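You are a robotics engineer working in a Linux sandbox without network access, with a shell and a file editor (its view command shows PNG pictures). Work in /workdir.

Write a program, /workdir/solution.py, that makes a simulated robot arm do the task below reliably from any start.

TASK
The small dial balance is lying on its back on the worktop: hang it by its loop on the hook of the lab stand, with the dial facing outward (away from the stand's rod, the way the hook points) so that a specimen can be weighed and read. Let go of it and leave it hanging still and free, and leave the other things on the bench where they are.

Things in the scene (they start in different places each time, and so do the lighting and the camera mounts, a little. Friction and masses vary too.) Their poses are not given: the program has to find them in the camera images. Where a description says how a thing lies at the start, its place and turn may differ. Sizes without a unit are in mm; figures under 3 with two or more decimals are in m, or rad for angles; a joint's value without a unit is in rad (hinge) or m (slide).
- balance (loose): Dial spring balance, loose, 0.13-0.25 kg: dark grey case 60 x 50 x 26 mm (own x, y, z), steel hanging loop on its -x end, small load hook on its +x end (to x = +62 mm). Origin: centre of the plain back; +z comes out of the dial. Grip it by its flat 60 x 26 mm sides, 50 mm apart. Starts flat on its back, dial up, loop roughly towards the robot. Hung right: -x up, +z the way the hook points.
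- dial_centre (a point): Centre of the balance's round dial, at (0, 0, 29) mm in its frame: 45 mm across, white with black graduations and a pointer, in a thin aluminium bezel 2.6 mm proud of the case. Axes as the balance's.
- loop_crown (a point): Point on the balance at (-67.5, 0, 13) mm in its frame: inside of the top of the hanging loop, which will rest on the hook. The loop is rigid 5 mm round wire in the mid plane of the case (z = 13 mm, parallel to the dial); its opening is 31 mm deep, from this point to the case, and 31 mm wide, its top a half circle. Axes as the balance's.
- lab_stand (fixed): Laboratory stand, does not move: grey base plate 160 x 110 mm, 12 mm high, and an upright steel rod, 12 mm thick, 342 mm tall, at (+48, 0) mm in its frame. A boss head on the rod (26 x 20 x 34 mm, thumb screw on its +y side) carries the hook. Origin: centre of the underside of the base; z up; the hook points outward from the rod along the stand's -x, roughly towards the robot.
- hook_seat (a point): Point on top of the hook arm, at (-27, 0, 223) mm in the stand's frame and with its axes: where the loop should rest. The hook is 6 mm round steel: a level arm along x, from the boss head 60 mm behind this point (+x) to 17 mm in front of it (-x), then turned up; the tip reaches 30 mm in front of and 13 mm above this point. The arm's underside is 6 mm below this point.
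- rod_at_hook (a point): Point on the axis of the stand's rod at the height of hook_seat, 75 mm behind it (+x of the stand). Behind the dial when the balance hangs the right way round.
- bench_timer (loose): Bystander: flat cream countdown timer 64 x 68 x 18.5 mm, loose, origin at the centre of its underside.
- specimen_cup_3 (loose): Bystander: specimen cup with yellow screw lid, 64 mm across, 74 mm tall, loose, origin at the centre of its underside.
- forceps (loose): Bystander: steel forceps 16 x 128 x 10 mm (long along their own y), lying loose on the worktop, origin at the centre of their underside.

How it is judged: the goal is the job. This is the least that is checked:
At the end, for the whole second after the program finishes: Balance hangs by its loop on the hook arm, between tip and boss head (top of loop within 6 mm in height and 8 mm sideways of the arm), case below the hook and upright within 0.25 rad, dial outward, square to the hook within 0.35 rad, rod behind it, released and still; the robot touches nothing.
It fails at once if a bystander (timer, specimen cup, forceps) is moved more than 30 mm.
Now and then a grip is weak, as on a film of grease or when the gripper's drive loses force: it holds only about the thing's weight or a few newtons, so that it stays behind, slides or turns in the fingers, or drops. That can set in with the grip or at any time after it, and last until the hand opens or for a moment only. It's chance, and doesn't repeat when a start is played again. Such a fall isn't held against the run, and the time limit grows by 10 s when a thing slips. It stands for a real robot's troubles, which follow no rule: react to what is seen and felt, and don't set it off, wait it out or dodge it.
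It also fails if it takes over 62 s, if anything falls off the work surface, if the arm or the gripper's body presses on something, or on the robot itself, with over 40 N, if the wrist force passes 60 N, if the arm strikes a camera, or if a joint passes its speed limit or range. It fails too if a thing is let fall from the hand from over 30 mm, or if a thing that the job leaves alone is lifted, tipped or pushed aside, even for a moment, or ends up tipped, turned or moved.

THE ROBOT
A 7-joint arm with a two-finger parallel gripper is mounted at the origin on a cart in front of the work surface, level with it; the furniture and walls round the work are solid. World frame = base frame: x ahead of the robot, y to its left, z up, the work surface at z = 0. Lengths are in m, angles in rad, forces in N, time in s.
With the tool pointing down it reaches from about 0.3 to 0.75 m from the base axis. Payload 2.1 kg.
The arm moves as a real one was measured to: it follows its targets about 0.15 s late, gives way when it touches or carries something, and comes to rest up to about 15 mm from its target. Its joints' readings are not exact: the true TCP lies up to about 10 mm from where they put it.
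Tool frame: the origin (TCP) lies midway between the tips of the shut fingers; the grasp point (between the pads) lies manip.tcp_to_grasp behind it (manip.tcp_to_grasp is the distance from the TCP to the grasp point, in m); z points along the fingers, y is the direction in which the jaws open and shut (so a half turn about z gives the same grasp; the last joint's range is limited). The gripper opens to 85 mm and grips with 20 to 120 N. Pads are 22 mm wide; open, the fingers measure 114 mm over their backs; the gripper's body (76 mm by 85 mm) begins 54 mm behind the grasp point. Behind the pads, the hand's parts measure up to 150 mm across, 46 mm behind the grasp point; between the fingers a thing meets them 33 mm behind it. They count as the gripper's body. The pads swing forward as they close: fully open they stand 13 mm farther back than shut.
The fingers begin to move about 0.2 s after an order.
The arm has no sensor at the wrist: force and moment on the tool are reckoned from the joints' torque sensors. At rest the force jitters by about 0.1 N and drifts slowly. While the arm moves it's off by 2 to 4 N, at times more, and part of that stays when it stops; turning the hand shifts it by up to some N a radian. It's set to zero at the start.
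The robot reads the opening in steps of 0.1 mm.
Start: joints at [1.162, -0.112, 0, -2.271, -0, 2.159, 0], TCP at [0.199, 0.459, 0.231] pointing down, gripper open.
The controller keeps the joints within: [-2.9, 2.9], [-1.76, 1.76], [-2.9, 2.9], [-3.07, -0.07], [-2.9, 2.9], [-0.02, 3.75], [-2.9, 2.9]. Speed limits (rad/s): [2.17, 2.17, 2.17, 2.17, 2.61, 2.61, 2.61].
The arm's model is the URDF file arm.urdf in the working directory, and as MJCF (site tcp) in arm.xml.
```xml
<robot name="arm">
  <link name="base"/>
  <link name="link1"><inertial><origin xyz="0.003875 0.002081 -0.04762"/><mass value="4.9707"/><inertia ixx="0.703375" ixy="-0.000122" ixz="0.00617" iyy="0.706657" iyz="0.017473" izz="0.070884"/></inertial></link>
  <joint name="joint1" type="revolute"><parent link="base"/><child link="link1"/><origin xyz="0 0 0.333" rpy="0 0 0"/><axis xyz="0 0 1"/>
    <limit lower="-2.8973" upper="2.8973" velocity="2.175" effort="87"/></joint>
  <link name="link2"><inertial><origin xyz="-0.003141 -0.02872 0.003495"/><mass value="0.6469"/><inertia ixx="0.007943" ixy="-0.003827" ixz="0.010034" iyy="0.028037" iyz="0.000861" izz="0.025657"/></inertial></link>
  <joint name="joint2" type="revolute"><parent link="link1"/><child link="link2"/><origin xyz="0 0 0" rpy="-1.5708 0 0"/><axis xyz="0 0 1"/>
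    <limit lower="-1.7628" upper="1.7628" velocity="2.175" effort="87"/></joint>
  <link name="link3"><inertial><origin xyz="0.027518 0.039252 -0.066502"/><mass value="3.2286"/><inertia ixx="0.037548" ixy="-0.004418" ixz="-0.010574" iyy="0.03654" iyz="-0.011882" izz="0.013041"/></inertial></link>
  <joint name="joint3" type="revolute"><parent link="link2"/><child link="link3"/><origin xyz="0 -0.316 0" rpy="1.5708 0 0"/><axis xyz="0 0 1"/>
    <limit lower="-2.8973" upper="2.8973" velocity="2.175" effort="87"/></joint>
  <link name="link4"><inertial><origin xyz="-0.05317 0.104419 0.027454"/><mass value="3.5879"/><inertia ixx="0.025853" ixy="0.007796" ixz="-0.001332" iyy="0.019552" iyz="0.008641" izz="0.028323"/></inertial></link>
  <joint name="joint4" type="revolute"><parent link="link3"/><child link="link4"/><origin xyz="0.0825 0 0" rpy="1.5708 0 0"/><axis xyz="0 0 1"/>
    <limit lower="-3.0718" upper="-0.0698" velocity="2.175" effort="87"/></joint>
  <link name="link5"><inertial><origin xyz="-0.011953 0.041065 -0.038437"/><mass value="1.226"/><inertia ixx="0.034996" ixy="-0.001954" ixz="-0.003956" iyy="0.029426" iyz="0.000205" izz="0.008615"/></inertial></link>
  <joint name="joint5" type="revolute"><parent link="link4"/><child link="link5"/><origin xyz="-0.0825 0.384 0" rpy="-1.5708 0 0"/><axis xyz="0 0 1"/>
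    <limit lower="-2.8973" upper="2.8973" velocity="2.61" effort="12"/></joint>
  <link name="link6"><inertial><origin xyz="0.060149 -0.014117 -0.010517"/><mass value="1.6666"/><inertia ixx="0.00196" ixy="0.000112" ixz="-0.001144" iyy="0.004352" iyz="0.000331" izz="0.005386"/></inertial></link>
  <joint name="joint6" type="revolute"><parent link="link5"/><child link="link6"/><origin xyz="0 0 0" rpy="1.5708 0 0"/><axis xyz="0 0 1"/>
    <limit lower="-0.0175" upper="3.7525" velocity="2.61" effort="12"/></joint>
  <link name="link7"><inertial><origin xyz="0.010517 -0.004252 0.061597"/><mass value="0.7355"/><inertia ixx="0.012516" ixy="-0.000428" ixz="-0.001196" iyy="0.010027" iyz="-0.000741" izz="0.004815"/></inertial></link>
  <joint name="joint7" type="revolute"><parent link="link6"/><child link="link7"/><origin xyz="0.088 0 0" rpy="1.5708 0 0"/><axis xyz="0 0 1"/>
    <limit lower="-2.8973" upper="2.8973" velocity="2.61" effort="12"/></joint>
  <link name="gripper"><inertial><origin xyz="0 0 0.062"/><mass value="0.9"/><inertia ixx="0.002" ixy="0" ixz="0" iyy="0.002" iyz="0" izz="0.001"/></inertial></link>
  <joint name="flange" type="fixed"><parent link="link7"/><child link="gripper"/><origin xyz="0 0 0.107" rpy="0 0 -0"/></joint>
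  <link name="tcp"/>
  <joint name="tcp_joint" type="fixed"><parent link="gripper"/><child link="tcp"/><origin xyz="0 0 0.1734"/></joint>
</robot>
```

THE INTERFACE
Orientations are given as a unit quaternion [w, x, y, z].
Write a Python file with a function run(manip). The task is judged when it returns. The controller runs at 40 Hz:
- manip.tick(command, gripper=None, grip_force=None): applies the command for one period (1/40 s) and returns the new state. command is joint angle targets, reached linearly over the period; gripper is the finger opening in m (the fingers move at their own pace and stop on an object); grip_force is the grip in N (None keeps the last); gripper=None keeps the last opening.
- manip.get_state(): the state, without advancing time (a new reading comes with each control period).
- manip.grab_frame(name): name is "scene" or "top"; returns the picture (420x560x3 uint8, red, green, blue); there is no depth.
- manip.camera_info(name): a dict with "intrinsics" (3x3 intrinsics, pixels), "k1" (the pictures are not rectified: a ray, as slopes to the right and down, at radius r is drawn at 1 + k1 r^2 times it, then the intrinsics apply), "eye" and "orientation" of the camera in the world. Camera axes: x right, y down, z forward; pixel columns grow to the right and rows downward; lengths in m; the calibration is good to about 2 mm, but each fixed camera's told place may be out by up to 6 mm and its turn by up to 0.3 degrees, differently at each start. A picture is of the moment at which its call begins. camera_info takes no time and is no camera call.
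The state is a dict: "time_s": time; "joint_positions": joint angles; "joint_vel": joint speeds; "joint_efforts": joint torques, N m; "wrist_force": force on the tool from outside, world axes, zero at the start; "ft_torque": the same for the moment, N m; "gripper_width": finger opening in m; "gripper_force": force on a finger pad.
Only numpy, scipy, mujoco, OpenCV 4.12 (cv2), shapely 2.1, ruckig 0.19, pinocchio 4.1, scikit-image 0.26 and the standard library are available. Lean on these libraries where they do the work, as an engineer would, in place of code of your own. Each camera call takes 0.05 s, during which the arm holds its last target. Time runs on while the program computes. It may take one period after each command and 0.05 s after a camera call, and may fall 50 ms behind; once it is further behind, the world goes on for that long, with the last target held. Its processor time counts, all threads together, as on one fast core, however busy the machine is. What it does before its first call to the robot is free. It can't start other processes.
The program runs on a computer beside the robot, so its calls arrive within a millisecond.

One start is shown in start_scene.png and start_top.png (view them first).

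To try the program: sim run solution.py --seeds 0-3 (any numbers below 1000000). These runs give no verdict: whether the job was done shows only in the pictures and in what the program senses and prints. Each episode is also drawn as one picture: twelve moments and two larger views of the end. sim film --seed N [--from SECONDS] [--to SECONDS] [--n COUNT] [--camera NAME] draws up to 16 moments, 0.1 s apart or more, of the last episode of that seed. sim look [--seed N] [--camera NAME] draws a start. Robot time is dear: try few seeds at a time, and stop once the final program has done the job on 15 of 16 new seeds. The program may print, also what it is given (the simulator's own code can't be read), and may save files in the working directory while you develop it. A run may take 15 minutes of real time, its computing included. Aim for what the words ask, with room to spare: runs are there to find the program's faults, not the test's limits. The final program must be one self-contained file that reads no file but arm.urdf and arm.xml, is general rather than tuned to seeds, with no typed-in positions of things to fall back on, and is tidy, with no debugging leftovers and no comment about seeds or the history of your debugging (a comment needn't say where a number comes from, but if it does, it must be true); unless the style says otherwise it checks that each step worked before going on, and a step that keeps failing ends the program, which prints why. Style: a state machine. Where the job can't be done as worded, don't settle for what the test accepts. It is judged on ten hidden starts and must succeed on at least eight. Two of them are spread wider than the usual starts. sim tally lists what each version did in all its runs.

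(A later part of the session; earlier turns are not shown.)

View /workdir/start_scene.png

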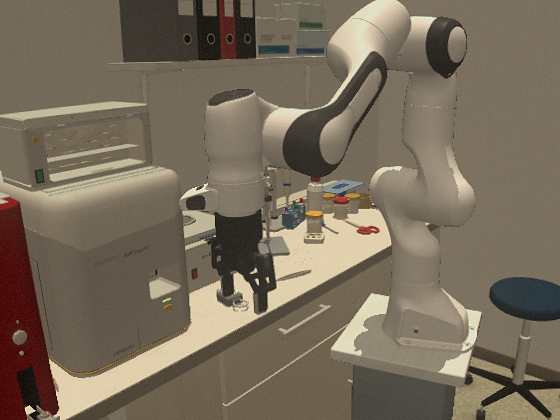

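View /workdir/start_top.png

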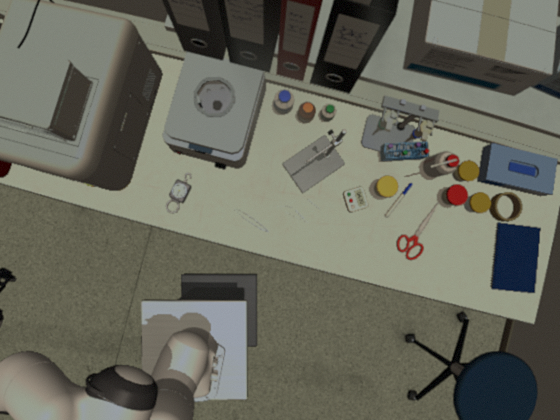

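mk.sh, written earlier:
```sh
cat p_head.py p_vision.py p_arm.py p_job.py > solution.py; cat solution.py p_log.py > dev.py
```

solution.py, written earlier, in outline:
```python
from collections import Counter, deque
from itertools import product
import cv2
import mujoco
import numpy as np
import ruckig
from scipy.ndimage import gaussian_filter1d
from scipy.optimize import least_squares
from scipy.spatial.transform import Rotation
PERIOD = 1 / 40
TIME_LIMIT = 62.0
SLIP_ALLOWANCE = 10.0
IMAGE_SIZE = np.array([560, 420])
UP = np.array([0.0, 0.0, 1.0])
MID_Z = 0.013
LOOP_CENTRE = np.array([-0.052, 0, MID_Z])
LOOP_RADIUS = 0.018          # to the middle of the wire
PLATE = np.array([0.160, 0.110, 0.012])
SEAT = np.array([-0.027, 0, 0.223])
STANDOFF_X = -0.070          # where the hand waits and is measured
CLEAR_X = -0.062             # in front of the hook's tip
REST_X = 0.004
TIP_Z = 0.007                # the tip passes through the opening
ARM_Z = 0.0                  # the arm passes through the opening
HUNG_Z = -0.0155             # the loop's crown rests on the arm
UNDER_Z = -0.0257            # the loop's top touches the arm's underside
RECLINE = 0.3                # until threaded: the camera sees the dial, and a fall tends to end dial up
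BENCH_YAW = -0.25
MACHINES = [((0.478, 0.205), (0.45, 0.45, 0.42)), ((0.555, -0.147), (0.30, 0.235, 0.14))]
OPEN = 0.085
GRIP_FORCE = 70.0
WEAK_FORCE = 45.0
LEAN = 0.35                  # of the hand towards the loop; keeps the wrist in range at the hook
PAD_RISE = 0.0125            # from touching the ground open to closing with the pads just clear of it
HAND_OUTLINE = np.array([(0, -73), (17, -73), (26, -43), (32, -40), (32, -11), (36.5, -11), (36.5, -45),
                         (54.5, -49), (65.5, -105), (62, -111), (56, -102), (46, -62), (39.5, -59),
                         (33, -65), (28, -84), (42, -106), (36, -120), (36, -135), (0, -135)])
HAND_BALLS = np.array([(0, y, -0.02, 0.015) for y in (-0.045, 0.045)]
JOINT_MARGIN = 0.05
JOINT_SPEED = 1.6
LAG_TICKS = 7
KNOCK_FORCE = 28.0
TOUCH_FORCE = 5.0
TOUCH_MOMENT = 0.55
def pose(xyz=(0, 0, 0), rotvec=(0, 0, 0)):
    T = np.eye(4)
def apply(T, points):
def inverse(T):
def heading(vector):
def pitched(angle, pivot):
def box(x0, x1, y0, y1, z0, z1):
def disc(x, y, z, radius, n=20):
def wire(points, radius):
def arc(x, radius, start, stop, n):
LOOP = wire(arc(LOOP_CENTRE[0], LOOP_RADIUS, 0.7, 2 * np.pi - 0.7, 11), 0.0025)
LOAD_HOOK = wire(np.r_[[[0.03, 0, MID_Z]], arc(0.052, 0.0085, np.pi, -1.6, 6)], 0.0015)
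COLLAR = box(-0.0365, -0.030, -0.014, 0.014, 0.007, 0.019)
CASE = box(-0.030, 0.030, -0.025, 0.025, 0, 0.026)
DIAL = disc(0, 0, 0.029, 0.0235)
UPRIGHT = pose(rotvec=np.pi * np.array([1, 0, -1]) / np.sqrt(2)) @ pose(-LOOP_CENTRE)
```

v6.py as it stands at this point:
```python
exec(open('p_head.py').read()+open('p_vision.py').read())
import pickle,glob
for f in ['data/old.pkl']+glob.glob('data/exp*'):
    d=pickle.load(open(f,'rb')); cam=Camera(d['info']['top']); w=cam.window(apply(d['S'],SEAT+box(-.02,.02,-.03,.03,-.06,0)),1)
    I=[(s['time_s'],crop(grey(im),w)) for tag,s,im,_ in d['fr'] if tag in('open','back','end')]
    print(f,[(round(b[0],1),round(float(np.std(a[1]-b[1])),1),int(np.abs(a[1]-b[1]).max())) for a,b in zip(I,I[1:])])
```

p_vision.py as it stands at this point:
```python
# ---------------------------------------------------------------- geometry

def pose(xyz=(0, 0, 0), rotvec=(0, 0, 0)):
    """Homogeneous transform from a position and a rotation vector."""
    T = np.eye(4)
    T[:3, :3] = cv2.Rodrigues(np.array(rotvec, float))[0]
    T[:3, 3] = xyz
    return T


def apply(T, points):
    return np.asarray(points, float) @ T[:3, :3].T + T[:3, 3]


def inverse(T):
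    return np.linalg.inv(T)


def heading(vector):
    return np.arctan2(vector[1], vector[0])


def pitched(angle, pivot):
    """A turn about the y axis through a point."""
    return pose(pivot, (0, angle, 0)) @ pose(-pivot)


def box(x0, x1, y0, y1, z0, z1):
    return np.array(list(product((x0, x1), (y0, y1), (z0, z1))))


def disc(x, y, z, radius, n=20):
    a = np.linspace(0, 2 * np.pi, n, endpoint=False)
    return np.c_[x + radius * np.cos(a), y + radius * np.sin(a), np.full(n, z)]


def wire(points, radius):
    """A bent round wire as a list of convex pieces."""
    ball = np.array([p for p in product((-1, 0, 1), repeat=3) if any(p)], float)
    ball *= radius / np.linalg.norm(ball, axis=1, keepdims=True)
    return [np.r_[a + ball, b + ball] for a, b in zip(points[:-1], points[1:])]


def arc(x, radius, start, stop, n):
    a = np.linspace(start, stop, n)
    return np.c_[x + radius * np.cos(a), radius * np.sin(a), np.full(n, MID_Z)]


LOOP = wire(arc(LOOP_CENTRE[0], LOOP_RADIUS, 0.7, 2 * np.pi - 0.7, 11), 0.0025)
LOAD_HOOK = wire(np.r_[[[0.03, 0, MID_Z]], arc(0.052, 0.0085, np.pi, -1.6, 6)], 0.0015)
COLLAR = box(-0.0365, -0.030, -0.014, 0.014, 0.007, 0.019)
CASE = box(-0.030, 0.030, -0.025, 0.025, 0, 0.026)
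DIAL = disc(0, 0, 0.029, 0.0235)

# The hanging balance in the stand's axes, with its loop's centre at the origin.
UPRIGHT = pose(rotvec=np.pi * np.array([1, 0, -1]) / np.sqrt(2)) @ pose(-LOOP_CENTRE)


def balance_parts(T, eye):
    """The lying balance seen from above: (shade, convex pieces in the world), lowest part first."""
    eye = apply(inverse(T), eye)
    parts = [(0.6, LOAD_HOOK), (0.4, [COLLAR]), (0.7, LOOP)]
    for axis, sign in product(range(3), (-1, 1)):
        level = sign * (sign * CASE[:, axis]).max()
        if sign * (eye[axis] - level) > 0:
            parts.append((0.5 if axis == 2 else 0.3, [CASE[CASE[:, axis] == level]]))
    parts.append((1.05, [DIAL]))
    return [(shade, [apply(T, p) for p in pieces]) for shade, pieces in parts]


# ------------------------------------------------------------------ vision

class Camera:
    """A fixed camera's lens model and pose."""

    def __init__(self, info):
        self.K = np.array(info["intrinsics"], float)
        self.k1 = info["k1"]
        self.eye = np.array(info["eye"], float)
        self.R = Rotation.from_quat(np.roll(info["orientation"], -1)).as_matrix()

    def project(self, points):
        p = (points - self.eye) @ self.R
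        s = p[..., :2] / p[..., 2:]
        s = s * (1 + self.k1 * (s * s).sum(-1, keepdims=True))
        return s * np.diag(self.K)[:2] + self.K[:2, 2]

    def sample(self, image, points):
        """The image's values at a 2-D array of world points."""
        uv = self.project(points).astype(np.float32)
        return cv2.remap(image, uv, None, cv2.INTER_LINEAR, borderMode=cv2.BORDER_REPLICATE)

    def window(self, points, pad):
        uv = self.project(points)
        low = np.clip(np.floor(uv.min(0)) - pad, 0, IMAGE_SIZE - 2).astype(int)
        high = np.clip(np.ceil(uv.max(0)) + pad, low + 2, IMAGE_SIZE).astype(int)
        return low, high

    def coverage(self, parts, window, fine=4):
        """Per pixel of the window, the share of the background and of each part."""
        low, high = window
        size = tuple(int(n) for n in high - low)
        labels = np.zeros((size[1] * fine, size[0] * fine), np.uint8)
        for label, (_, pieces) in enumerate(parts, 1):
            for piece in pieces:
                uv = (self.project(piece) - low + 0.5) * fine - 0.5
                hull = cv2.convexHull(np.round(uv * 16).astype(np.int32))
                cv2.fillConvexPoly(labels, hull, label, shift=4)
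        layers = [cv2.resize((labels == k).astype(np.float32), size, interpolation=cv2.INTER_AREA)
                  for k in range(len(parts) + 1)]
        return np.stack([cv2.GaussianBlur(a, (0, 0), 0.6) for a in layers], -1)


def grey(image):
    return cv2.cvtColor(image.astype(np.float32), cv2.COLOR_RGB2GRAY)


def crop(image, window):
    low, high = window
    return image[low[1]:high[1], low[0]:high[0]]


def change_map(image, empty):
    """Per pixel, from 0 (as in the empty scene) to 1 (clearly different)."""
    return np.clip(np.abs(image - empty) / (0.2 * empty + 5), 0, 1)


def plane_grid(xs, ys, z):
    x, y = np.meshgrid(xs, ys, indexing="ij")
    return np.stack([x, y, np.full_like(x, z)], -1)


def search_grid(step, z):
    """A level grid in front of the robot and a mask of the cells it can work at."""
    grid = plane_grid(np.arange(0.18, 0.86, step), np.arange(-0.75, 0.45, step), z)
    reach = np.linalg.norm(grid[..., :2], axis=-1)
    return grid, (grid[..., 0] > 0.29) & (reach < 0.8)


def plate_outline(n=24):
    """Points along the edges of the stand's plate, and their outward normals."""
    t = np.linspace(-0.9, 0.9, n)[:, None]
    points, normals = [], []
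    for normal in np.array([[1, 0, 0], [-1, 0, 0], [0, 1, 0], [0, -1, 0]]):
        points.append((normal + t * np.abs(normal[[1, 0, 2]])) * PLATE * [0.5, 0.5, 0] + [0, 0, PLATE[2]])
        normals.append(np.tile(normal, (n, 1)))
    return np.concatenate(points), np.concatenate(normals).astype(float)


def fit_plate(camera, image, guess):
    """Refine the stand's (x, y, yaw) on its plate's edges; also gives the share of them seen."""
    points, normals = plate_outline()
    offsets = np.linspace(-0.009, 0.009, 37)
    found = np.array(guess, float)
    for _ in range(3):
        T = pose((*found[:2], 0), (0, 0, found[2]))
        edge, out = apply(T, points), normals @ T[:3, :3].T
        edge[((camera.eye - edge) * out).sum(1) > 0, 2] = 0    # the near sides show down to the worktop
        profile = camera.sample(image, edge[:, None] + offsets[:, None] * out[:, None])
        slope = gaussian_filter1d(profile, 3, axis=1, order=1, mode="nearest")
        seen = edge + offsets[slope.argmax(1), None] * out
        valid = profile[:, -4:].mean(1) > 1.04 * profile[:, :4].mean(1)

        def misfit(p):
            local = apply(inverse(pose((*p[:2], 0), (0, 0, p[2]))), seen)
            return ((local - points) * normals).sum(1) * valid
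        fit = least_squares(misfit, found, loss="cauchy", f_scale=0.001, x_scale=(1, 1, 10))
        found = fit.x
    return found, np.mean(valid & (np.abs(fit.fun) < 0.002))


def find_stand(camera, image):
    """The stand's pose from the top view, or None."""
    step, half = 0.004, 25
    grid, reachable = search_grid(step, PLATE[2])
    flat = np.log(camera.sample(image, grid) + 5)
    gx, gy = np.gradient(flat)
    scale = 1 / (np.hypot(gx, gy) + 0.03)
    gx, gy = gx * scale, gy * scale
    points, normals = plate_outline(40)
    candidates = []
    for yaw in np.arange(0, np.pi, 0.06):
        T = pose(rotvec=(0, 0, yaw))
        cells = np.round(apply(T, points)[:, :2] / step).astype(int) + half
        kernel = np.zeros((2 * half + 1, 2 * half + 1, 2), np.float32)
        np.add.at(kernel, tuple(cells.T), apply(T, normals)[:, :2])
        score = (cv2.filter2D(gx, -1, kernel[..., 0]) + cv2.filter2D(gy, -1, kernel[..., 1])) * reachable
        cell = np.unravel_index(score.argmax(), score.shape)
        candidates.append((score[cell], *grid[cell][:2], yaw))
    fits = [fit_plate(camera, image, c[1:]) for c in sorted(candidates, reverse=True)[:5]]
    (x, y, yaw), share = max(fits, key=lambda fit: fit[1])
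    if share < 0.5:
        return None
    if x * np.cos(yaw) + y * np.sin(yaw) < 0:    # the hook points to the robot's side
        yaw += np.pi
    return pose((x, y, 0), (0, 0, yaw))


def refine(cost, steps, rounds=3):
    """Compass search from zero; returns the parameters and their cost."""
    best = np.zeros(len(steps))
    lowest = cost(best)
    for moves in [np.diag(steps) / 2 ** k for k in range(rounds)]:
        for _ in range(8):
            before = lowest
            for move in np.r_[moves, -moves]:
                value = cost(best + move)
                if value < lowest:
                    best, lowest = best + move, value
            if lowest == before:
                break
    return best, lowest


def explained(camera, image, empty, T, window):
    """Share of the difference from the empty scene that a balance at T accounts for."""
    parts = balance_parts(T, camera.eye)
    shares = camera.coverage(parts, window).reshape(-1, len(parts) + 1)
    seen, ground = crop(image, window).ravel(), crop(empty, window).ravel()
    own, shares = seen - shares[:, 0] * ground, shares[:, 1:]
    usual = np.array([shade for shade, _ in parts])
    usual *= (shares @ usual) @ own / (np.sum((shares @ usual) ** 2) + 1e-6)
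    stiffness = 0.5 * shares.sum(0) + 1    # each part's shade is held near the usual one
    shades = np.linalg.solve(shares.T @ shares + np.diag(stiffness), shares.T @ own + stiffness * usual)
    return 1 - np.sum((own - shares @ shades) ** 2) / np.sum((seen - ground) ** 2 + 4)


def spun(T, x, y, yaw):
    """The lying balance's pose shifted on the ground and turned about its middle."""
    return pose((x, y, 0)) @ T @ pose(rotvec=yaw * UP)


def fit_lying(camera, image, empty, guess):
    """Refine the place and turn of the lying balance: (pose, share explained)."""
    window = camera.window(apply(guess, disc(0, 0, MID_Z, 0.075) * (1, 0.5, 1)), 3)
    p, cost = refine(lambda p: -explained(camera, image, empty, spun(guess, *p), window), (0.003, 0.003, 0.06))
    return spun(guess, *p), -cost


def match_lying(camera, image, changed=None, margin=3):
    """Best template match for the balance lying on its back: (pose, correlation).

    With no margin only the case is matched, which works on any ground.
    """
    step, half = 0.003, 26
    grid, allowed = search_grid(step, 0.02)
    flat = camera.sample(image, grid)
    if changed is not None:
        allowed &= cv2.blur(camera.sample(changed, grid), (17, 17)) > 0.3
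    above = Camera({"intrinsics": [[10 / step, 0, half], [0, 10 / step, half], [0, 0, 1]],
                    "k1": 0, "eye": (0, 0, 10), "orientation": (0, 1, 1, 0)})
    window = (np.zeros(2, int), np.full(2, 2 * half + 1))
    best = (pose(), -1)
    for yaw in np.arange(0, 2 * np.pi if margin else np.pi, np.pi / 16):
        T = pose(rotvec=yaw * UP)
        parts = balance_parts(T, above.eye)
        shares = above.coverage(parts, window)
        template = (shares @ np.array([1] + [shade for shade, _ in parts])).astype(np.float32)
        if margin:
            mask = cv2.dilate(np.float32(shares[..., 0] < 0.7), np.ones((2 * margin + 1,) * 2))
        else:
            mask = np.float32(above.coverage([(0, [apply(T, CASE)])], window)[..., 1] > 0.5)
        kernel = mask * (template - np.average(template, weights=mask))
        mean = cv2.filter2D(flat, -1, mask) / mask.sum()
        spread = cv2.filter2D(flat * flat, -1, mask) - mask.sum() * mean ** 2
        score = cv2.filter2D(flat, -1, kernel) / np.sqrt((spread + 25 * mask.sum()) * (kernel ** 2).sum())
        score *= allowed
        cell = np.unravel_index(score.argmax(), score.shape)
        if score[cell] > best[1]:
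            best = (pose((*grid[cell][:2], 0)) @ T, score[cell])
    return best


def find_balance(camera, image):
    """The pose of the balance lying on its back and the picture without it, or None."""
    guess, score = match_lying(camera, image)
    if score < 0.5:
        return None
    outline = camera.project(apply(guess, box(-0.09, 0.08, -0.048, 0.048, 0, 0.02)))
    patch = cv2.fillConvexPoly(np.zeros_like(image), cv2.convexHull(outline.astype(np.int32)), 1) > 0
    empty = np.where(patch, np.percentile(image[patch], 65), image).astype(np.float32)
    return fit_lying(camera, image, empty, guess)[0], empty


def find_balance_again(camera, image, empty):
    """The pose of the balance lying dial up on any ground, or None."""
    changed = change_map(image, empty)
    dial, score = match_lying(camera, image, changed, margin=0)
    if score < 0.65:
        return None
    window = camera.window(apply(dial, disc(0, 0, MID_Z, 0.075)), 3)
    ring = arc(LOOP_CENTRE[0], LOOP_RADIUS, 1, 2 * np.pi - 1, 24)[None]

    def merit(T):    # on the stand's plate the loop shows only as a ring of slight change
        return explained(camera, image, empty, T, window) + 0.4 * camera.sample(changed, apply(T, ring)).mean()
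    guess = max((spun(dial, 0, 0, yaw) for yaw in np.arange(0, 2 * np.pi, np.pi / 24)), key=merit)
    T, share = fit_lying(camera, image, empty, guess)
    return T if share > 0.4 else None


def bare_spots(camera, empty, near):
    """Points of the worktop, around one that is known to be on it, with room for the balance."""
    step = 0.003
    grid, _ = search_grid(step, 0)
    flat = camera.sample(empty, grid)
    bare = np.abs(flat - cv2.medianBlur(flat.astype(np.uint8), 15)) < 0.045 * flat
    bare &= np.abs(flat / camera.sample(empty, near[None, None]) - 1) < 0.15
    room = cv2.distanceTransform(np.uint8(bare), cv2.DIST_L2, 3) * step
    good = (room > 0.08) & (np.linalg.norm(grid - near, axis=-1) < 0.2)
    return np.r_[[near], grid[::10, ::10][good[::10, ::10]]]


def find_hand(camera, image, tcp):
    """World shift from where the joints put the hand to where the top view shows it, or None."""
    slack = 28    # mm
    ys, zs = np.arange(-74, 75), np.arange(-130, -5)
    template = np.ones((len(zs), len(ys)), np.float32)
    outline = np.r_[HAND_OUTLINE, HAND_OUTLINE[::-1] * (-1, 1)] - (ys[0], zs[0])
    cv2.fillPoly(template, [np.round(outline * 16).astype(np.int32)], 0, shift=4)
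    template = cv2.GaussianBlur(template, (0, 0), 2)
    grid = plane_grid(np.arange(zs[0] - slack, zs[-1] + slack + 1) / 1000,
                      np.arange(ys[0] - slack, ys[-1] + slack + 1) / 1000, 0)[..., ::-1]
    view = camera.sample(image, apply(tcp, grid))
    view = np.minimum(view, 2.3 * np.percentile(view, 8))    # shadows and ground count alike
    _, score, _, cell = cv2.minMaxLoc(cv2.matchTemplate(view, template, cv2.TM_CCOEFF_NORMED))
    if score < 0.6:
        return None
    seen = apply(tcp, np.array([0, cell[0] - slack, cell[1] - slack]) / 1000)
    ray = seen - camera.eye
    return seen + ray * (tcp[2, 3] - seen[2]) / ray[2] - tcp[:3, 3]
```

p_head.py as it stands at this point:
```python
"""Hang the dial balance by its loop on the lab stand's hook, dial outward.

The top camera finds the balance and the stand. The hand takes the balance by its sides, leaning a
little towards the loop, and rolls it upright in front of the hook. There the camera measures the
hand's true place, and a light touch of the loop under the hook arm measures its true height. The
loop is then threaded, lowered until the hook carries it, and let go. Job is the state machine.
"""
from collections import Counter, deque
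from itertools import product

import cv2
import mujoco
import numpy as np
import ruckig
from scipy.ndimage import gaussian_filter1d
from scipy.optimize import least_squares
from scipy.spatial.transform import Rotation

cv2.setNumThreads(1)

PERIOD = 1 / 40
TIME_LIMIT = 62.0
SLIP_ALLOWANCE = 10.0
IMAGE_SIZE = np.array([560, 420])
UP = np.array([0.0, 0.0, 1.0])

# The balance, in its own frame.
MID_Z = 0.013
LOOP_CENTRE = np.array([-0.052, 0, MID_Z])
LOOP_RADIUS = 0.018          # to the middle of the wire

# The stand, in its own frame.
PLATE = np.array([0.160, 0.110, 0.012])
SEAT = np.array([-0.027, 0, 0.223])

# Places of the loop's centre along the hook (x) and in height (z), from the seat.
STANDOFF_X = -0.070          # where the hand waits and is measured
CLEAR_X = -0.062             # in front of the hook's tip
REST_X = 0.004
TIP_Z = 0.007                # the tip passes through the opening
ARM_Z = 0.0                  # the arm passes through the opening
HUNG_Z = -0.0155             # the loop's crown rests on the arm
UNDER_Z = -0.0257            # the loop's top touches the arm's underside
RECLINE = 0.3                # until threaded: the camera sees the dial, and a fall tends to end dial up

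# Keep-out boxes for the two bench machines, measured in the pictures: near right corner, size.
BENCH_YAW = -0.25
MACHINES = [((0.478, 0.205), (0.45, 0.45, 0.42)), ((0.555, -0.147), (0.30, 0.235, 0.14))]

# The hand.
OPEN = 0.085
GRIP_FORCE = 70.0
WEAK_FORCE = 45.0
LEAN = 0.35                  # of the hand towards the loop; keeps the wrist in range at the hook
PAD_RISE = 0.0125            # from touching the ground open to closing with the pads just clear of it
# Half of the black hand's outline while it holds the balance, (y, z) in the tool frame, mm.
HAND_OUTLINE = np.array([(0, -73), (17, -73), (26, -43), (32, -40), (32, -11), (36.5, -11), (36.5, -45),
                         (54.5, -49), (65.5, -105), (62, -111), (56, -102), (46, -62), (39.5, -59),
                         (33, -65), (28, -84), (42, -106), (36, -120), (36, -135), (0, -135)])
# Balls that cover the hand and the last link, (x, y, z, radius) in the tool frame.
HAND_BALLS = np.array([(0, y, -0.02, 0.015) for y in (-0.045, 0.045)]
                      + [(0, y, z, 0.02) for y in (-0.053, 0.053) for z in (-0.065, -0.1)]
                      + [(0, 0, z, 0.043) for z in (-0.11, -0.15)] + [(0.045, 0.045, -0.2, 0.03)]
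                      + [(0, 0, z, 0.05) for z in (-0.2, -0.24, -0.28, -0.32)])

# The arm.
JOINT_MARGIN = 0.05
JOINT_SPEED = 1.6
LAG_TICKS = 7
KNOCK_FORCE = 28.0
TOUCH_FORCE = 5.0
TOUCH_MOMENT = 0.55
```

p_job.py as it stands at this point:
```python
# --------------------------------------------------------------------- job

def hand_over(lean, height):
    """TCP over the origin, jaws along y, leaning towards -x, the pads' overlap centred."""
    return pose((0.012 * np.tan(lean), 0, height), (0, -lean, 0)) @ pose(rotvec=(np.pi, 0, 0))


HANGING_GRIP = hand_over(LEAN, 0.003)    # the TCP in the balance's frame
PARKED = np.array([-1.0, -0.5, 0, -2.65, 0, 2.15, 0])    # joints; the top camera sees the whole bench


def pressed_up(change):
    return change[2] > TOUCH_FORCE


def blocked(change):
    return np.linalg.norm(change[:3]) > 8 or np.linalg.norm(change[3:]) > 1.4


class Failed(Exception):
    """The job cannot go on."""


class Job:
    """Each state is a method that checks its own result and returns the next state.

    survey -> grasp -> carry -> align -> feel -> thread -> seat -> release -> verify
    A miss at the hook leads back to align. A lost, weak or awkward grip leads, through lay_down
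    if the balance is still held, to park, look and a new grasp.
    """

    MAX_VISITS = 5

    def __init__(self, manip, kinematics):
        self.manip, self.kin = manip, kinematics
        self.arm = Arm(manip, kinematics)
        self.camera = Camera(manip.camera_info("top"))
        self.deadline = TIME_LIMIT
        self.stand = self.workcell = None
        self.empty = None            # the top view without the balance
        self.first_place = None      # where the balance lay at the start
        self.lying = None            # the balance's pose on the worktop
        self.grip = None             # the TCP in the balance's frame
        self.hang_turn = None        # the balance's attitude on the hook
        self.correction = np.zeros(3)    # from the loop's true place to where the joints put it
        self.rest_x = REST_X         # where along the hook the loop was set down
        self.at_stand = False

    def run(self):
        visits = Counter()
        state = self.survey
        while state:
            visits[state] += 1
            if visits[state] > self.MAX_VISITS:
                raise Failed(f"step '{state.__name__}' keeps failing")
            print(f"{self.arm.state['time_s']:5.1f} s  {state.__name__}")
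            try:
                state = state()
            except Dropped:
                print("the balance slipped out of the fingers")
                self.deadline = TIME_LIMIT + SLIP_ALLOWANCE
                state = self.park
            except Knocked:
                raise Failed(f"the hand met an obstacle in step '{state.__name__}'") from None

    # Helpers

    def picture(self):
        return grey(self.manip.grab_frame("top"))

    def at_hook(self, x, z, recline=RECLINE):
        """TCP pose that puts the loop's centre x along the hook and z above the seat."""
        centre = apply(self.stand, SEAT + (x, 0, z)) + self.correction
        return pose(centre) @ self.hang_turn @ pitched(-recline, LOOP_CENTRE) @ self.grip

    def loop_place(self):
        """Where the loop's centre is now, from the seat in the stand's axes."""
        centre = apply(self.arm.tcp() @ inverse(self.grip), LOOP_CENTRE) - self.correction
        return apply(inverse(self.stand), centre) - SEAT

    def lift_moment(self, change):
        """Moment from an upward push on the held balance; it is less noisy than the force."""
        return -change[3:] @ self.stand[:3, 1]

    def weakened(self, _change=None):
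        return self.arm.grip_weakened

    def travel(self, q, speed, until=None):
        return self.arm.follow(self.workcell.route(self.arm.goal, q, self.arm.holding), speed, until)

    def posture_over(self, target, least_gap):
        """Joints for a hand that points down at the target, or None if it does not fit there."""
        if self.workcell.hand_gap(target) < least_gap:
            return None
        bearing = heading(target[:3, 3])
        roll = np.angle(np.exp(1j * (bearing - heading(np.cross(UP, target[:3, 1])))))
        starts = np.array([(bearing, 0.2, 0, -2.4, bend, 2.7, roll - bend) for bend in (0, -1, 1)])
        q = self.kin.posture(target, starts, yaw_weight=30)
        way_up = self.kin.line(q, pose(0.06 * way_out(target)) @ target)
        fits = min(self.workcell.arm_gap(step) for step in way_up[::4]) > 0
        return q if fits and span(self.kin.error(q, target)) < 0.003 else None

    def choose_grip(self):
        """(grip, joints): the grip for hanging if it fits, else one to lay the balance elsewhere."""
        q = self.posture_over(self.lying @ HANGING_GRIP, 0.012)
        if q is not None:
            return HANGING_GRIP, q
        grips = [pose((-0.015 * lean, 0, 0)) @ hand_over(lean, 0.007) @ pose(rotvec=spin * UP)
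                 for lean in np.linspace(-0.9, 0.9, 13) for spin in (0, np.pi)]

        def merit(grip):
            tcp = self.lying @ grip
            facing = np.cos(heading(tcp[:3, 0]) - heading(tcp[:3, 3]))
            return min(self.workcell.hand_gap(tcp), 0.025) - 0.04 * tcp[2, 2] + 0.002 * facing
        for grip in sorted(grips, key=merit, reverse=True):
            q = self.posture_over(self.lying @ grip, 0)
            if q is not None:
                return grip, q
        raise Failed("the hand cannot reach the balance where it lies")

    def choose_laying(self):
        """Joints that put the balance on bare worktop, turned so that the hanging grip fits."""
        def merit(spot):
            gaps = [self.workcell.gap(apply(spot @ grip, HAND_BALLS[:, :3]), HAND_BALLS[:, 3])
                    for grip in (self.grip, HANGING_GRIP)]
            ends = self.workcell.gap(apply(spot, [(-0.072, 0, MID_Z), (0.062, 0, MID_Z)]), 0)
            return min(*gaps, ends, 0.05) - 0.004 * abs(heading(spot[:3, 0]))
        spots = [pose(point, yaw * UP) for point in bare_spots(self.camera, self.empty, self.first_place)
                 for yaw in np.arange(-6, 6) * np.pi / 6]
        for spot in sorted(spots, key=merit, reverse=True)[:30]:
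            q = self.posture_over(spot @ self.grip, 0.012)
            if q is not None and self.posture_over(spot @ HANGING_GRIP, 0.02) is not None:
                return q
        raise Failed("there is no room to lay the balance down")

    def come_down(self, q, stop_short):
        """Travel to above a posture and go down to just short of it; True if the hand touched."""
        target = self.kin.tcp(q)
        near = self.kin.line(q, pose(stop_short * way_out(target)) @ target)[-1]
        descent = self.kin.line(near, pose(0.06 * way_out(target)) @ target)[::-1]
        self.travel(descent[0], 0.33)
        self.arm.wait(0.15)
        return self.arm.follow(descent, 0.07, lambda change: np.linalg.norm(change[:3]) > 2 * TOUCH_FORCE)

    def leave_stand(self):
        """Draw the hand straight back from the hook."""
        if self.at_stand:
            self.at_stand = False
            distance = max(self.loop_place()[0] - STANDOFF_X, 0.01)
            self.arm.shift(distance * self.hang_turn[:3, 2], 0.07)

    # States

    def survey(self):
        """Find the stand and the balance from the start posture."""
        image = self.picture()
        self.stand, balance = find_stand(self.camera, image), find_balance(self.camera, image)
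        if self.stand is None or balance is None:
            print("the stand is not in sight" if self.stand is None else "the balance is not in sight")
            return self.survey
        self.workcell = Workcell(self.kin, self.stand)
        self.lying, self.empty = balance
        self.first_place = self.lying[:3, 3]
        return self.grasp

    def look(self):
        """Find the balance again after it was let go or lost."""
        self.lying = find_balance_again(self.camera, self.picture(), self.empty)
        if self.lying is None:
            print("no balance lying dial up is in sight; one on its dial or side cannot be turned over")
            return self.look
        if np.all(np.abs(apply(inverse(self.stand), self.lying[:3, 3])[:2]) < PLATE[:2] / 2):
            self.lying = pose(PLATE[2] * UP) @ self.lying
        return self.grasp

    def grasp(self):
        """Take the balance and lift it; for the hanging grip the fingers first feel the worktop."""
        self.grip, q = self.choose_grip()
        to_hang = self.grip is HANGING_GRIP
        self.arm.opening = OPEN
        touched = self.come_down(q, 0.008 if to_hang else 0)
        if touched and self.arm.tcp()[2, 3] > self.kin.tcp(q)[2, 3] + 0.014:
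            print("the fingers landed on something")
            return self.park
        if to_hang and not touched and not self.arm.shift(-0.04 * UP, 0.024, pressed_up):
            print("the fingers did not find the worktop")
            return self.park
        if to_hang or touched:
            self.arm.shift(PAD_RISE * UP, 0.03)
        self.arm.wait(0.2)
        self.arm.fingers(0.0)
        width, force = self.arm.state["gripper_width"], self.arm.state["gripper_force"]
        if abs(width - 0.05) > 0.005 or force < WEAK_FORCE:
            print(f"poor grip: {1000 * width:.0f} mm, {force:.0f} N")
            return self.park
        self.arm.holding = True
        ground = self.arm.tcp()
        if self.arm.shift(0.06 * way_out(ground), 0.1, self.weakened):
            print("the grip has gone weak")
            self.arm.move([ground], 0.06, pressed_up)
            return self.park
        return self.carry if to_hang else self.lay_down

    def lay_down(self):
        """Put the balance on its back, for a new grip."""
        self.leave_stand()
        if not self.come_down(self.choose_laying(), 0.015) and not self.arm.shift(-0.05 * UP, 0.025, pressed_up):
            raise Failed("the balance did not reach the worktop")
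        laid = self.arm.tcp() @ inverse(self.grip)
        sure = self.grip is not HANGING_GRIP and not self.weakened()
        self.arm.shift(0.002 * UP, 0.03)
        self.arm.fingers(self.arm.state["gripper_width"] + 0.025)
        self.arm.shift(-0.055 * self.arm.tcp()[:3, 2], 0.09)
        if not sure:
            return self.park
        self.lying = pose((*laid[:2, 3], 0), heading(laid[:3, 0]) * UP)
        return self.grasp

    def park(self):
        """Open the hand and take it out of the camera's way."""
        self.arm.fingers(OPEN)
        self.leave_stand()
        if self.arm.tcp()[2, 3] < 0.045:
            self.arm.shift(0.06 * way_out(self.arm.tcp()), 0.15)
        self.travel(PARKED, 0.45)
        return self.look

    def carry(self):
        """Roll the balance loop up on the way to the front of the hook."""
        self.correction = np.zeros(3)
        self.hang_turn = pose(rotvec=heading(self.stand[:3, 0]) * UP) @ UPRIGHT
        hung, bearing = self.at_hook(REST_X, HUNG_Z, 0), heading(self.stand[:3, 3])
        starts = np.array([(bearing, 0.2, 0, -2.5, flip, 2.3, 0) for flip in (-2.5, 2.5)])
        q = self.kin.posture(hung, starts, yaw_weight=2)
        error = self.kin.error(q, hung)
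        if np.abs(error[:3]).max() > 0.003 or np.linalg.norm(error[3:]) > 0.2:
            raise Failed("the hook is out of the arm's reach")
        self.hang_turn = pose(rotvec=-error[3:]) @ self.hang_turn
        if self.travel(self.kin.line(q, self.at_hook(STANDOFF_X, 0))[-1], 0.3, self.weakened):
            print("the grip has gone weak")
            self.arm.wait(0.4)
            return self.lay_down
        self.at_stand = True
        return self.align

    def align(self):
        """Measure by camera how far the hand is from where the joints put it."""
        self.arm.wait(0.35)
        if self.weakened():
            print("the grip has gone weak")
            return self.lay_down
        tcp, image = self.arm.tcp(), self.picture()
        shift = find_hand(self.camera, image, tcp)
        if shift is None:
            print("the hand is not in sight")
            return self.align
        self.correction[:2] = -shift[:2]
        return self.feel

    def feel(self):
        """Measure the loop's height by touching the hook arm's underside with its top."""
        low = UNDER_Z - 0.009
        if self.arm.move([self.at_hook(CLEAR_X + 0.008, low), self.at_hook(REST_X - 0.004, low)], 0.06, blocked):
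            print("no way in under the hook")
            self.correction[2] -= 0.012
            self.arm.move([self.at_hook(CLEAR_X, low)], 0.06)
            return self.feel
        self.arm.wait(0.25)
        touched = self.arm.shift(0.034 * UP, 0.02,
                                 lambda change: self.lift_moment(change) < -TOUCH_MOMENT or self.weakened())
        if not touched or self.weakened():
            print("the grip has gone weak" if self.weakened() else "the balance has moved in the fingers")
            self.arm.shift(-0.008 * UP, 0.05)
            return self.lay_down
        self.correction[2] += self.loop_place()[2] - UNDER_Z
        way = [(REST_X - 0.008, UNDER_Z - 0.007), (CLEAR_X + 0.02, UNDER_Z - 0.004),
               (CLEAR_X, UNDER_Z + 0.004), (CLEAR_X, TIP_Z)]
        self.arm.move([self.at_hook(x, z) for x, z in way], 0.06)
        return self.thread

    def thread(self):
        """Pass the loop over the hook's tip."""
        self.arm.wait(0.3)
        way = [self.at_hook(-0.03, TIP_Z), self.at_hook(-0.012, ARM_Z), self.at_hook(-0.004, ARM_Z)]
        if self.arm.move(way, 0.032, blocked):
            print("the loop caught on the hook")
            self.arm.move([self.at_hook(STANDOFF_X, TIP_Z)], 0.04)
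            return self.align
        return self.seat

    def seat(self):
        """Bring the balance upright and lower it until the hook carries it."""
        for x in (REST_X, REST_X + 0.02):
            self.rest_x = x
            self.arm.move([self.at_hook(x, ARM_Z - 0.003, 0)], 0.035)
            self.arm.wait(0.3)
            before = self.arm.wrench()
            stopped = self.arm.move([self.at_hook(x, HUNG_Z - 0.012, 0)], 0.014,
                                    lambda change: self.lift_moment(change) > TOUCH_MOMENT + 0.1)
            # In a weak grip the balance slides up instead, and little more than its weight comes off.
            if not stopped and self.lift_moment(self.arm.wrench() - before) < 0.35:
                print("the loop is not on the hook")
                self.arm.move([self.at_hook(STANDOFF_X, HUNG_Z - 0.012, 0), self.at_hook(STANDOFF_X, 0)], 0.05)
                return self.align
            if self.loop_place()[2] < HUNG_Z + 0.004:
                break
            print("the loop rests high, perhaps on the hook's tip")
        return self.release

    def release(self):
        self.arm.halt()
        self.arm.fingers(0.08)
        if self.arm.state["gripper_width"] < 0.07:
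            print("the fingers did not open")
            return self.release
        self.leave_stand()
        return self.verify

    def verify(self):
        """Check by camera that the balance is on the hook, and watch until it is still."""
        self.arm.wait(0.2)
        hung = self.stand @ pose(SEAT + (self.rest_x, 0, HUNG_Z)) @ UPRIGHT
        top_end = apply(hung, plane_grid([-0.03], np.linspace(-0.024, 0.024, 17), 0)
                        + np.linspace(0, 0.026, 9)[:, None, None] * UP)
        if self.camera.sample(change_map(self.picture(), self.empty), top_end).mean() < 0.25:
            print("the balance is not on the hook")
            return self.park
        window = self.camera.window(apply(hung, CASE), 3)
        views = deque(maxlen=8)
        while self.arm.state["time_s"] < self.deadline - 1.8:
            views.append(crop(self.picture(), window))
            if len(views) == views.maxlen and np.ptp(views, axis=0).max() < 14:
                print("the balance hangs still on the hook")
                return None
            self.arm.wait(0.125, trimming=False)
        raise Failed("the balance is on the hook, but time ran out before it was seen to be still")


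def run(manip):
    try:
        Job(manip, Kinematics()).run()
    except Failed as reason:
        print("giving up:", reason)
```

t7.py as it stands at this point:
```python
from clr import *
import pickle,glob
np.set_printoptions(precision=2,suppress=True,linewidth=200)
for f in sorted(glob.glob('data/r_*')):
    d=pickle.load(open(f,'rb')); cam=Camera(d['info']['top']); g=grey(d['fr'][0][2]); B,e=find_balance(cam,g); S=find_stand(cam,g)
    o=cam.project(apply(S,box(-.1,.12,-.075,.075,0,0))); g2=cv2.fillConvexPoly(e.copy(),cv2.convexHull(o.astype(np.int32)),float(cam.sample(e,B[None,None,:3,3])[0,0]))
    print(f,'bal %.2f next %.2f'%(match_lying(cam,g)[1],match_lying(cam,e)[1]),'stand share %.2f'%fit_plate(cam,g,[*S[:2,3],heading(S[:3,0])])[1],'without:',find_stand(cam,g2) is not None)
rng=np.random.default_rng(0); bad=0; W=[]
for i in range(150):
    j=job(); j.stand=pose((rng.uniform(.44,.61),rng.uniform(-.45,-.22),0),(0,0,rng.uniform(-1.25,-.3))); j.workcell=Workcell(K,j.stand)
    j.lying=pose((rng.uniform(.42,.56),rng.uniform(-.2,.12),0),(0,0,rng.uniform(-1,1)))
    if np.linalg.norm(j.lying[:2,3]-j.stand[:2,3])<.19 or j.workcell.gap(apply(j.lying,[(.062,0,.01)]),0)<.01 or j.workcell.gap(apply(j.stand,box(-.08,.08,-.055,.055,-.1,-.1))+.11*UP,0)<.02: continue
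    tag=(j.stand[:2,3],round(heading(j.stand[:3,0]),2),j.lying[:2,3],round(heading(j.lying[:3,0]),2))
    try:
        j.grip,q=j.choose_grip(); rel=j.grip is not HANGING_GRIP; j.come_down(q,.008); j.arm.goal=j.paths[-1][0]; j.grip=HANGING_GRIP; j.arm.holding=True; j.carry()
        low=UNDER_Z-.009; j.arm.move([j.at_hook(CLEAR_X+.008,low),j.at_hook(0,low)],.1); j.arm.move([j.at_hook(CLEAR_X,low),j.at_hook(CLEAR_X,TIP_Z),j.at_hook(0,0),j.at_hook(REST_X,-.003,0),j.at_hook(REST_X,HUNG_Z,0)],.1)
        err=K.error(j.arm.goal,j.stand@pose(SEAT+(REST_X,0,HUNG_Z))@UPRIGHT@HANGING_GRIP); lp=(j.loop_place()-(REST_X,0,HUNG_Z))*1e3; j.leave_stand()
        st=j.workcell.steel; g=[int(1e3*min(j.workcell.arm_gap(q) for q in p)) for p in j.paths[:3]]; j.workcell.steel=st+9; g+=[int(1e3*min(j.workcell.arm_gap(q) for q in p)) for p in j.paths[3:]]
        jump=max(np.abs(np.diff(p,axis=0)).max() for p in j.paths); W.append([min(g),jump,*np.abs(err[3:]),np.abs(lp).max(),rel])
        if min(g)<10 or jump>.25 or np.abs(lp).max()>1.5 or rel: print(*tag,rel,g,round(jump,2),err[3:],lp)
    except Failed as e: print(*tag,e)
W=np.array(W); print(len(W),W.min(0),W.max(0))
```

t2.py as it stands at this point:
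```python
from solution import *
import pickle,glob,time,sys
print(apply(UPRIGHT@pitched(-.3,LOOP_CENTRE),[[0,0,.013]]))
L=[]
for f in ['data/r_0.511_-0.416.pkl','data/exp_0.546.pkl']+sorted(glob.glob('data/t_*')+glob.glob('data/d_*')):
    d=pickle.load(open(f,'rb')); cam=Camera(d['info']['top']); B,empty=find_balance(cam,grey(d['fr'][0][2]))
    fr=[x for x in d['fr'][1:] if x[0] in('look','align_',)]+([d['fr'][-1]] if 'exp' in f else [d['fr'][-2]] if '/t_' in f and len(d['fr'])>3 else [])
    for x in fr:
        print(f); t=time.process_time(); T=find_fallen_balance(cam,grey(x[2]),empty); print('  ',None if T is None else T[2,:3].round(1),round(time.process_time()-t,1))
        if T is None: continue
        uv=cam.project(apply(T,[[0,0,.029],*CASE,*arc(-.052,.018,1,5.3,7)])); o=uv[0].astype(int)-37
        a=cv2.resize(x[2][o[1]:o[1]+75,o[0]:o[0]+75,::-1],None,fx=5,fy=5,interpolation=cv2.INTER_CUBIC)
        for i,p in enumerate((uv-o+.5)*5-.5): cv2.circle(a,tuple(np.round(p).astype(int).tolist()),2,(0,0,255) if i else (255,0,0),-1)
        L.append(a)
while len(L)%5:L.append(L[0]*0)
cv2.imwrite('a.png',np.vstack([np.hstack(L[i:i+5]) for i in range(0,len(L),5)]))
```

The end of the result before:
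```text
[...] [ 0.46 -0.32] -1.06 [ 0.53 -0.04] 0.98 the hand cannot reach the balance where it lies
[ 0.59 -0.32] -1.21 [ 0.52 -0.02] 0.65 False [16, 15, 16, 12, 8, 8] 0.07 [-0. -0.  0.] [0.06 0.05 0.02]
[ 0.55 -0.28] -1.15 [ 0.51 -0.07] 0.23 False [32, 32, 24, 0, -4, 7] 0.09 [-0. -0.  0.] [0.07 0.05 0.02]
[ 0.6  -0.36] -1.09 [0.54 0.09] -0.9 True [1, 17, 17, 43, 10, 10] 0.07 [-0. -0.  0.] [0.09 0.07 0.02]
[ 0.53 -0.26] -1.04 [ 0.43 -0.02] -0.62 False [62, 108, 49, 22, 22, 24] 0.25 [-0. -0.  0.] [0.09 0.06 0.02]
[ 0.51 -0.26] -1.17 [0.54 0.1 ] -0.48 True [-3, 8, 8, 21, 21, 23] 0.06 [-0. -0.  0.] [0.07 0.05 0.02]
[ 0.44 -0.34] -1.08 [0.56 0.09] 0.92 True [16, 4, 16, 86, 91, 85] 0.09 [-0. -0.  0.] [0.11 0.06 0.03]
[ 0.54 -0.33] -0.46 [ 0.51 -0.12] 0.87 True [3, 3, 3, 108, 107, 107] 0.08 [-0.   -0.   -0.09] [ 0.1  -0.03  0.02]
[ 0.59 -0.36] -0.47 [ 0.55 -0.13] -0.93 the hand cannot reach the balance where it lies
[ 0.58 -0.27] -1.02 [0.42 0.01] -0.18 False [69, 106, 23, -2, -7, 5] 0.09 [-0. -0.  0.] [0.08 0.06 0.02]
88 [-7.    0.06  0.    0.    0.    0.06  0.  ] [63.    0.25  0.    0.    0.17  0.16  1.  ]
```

```bash
cd /workdir; python3 - <<'E'
s=open('p_vision.py').read()
a=s.index("def match_lying("); b=s.index("def find_balance(")
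s=s[:a]+'''def correlation(image, template, mask):
    """Normalised correlation map under a mask; featureless places score near zero."""
    kernel = mask * (template - np.average(template, weights=mask))
    mean = cv2.filter2D(image, -1, mask) / mask.sum()
    spread = cv2.filter2D(image * image, -1, mask) - mask.sum() * mean ** 2
    return cv2.filter2D(image, -1, kernel) / np.sqrt((spread + 25 * mask.sum()) * (kernel ** 2).sum())


def match_lying(camera, image, changed=None):
    """Best template match for the balance lying on its back: (pose, correlation).

    Given a map of what has changed, the search keeps to it and matches only the case and dial,
    which works on any ground. Otherwise the outline against the worktop counts as well.
    """
    step, half = 0.003, 26
    grid, allowed = search_grid(step, 0.02)
    flat = camera.sample(image, grid)
    if changed is not None:
        allowed &= cv2.blur(camera.sample(changed, grid), (17, 17)) > 0.3
    above = Camera({"intrinsics": [[10 / step, 0, half], [0, 10 / step, half], [0, 0, 1]],
                    "k1": 0, "eye": (0, 0, 10), "orientation": (0, 1, 1, 0)})
    window = (np.zeros(2, int), np.full(2, 2 * half + 1))
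    best = (pose(), -1)
    for yaw in np.arange(0, 2 * np.pi, np.pi / 16):
        T = pose(rotvec=yaw * UP)
        parts = balance_parts(T, above.eye)
        shares = above.coverage(parts, window)
        template = np.float32(shares @ np.array([1] + [shade for shade, _ in parts]))
        masks = [np.float32(above.coverage([(0, [apply(T, CASE)])], window)[..., 1] > 0.5)]
        if changed is None:
            masks.append(cv2.dilate(np.float32(shares[..., 0] < 0.7), np.ones((7, 7))))
        score = allowed * np.mean([correlation(flat, template, mask) for mask in masks], axis=0)
        cell = np.unravel_index(score.argmax(), score.shape)
        if score[cell] > best[1]:
            best = (pose((*grid[cell][:2], 0)) @ T, score[cell])
    return best


'''+s[b:]
s=s.replace(", changed, margin=0)",", changed)")
s=s.replace('''    fits = [fit_plate(camera, image, c[1:]) for c in sorted(candidates, reverse=True)[:5]]
    (x, y, yaw), share = max(fits, key=lambda fit: fit[1])
''','''    fits = [(c[0], *fit_plate(camera, image, c[1:])) for c in sorted(candidates, reverse=True)[:5]]
    _, (x, y, yaw), share = max(fits, key=lambda fit: fit[0] * fit[2])
''').replace("if share < 0.5:","if share < 0.55:")
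open('p_vision.py','w').write(s)
s=open('p_head.py').read()
s=s.replace("UNDER_Z = -0.0257            # the loop's top touches the arm's underside\n","")
open('p_head.py','w').write(s)
s=open('p_job.py').read()
a=s.index("    def feel("); b=s.index("    def thread(")
s=s[:a]+'''    def feel(self):
        """Measure the loop's height by touching the hook arm's underside with its top."""
        for recline in RECLINE + np.array([0, 0.15, 0.3]):    # more recline lifts the hand over a machine
            touch_z = -HOOK_THICKNESS - WIRE_RADIUS - LOOP_RADIUS * np.cos(recline)
            way = [self.at_hook(x, touch_z - 0.009, recline) for x in (CLEAR_X + 0.008, 0)]
            if self.workcell.hand_gap(way[0]) > 0.012:
                break
        if self.arm.move(way, 0.06, blocked):
            print("no way in under the hook")
            self.correction[2] -= 0.012
            self.arm.move([self.at_hook(CLEAR_X, touch_z, recline)], 0.06)
            return self.feel
        self.arm.wait(0.25)
        touched = self.arm.shift(0.034 * UP, 0.02,
                                 lambda change: self.lift_moment(change) < -TOUCH_MOMENT or self.weakened())
        if not touched or self.weakened():
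            print("the grip has gone weak" if self.weakened() else "the balance has moved in the fingers")
            self.arm.shift(-0.008 * UP, 0.05)
            return self.lay_down
        self.correction[2] += self.loop_place()[2] - touch_z
        way = [(-0.004, touch_z - 0.007), (CLEAR_X + 0.02, touch_z - 0.004), (CLEAR_X, touch_z + 0.004)]
        self.arm.move([self.at_hook(x, z, recline) for x, z in way] + [self.at_hook(CLEAR_X, TIP_Z)], 0.06)
        return self.thread

'''+s[b:]
s=s.replace("yaw_weight=2)","yaw_weight=3)")
s=s.replace("for step in way_up[::4]) > 0","for step in way_up[::4]) > least_gap - 0.01").replace("self.lying @ grip, 0)","self.lying @ grip, -0.004)")
open('p_job.py','w').write(s)
s=open('p_head.py').read()
s=s.replace("to the middle of the wire\n","to the middle of the wire\nWIRE_RADIUS = 0.0025\n").replace("SEAT = np.array([-0.027, 0, 0.223])\n","SEAT = np.array([-0.027, 0, 0.223])\nHOOK_THICKNESS = 0.006\n")
open('p_head.py','w').write(s)
s=open('p_vision.py').read().replace("11), 0.0025)","11), WIRE_RADIUS)");open('p_vision.py','w').write(s)
s=open('t7.py').read()
s=s.replace("low=UNDER_Z-.009; j.arm.move([j.at_hook(CLEAR_X+.008,low),j.at_hook(0,low)],.1); j.arm.move([j.at_hook(CLEAR_X,low),","low=-.035; rc=next((r for r in(.3,.45) if j.workcell.hand_gap(j.at_hook(CLEAR_X+.008,low,r))>.012),.6); tag+=(rc,); j.arm.move([j.at_hook(CLEAR_X+.008,low,rc),j.at_hook(0,low,rc)],.1); j.arm.move([j.at_hook(CLEAR_X,low+.012,rc),")
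s=s.replace("glob.glob('data/r_*')","glob.glob('data/r_*')+['data/old.pkl','data/exp_0.589.pkl']").replace("or rel: print","or rel or rc>.3: print")
open('t7.py','w').write(s)
E
sh mk.sh; OMP_NUM_THREADS=1 python3 t7.py; python3 - <<'E'
from solution import *
import pickle,glob
for f in sorted(glob.glob('data/[dtu]_*')+['data/r_0.511_-0.416.pkl']):
    d=pickle.load(open(f,'rb')); cam=Camera(d['info']['top']); e=find_balance(cam,grey(d['fr'][0][2]))[1]
    for x in d['fr'][1:]:
        if x[0]=='look':
            T=find_balance_again(cam,grey(x[2]),e); print(f,None if T is None else (T[:2,3].round(3),round(heading(T[:3,0]),2)))
E
```

```text
data/exp_0.589.pkl bal 0.83 next 0.51 stand share 0.89 without: False
data/old.pkl bal 0.70 next 0.51 stand share 0.88 without: False
data/r_0.488_-0.257.pkl bal 0.84 next 0.55 stand share 0.91 without: False
data/r_0.511_-0.416.pkl bal 0.77 next 0.60 stand share 0.71 without: False
data/r_0.517_-0.294.pkl bal 0.79 next 0.58 stand share 0.89 without: False
data/r_0.533_-0.274.pkl bal 0.85 next 0.56 stand share 0.88 without: False
data/r_0.543_-0.302.pkl bal 0.85 next 0.54 stand share 0.89 without: False
data/r_0.545_-0.360.pkl bal 0.82 next 0.58 stand share 0.95 without: False
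data/r_0.546_-0.340.pkl bal 0.88 next 0.56 stand share 0.93 without: False
data/r_0.555_-0.315.pkl bal 0.81 next 0.54 stand share 0.85 without: True
data/r_0.559_-0.343.pkl bal 0.81 next 0.57 stand share 0.98 without: True
data/r_0.563_-0.364.pkl bal 0.88 next 0.52 stand share 0.94 without: False
data/r_0.564_-0.306.pkl bal 0.78 next 0.55 stand share 0.79 without: True
[ 0.45 -0.26] -0.5 [0.45 0.08] -0.88 0.45 False [43, 46, 36, 36, 46, 24] 0.09 [-0.   -0.   -0.14] [ 0.14 -0.01  0.04]
[ 0.5  -0.42] -0.82 [ 0.53 -0.13] -0.9 0.3 True [30, 1, 30, 153, 153, 139] 0.9 [-0.   -0.    0.05] [0.1  0.04 0.02]
[ 0.59 -0.34] -0.38 [0.53 0.09] -0.75 0.3 True [6, 23, 23, 100, 101, 102] 0.08 [-0.   -0.   -0.03] [ 0.1  -0.05  0.02]
[ 0.46 -0.32] -1.06 [ 0.53 -0.04] 0.98 the hand cannot reach the balance where it lies
[ 0.47 -0.23] -0.49 [0.49 0.06] 0.21 0.45 False [57, 77, 37, 37, 48, 24] 0.09 [-0.   -0.    0.12] [0.14 0.02 0.04]
[ 0.59 -0.32] -1.21 [ 0.52 -0.02] 0.65 0.45 False [16, 15, 16, 20, 8, 8] 0.07 [-0. -0.  0.] [0.06 0.05 0.02]
[ 0.55 -0.28] -1.15 [ 0.51 -0.07] 0.23 0.6 False [32, 32, 24, 0, 8, 7] 0.09 [-0. -0.  0.] [0.07 0.05 0.02]
[ 0.6  -0.36] -1.09 [0.54 0.09] -0.9 0.3 True [1, 17, 17, 42, 10, 10] 0.07 [-0. -0.  0.] [0.09 0.07 0.02]
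[ 0.53 -0.26] -1.04 [ 0.43 -0.02] -0.62 0.3 False [62, 108, 49, 22, 22, 25] 0.25 [-0. -0.  0.] [0.09 0.06 0.02]
[ 0.51 -0.26] -1.17 [0.54 0.1 ] -0.48 0.3 True [-3, 8, 8, 21, 21, 23] 0.06 [-0. -0.  0.] [0.07 0.05 0.02]
[ 0.44 -0.34] -1.08 [0.56 0.09] 0.92 0.3 True [16, 4, 16, 86, 91, 85] 0.09 [-0. -0.  0.] [0.11 0.06 0.03]
[ 0.54 -0.33] -0.46 [ 0.51 -0.12] 0.87 0.3 True [3, 3, 3, 107, 106, 106] 0.08 [-0.   -0.   -0.08] [ 0.1  -0.02  0.02]
[ 0.45 -0.22] -0.47 [0.44 0.07] -0.48 0.45 False [61, 64, 12, 12, 22, 14] 0.11 [-0.   -0.    0.15] [ 0.16 -0.    0.04]
[ 0.59 -0.36] -0.47 [ 0.55 -0.13] -0.93 the hand cannot reach the balance where it lies
[ 0.58 -0.27] -1.02 [0.42 0.01] -0.18 0.6 False [69, 106, 23, -2, 7, 5] 0.09 [-0. -0.  0.] [0.08 0.05 0.02]
89 [-3.    0.06  0.    0.    0.    0.06  0.  ] [63.    0.9   0.    0.    0.16  0.16  1.  ]
data/d_0.488_-0.257.pkl (array([ 0.44 , -0.232]), np.float64(1.85))
data/d_0.533_-0.274.pkl (array([ 0.518, -0.25 ]), np.float64(2.12))
data/d_0.543_-0.302.pkl (array([ 0.469, -0.061]), np.float64(1.22))
data/d_0.545_-0.360.pkl None
data/d_0.559_-0.343.pkl (array([ 0.465, -0.061]), np.float64(1.21))
data/d_0.563_-0.364.pkl None
data/r_0.511_-0.416.pkl (array([ 0.47 , -0.004]), np.float64(-0.23))
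data/t_0.546_-0.340.pkl (array([0.489, 0.047]), np.float64(0.18))
data/u_0.564_-0.306.pkl None
```

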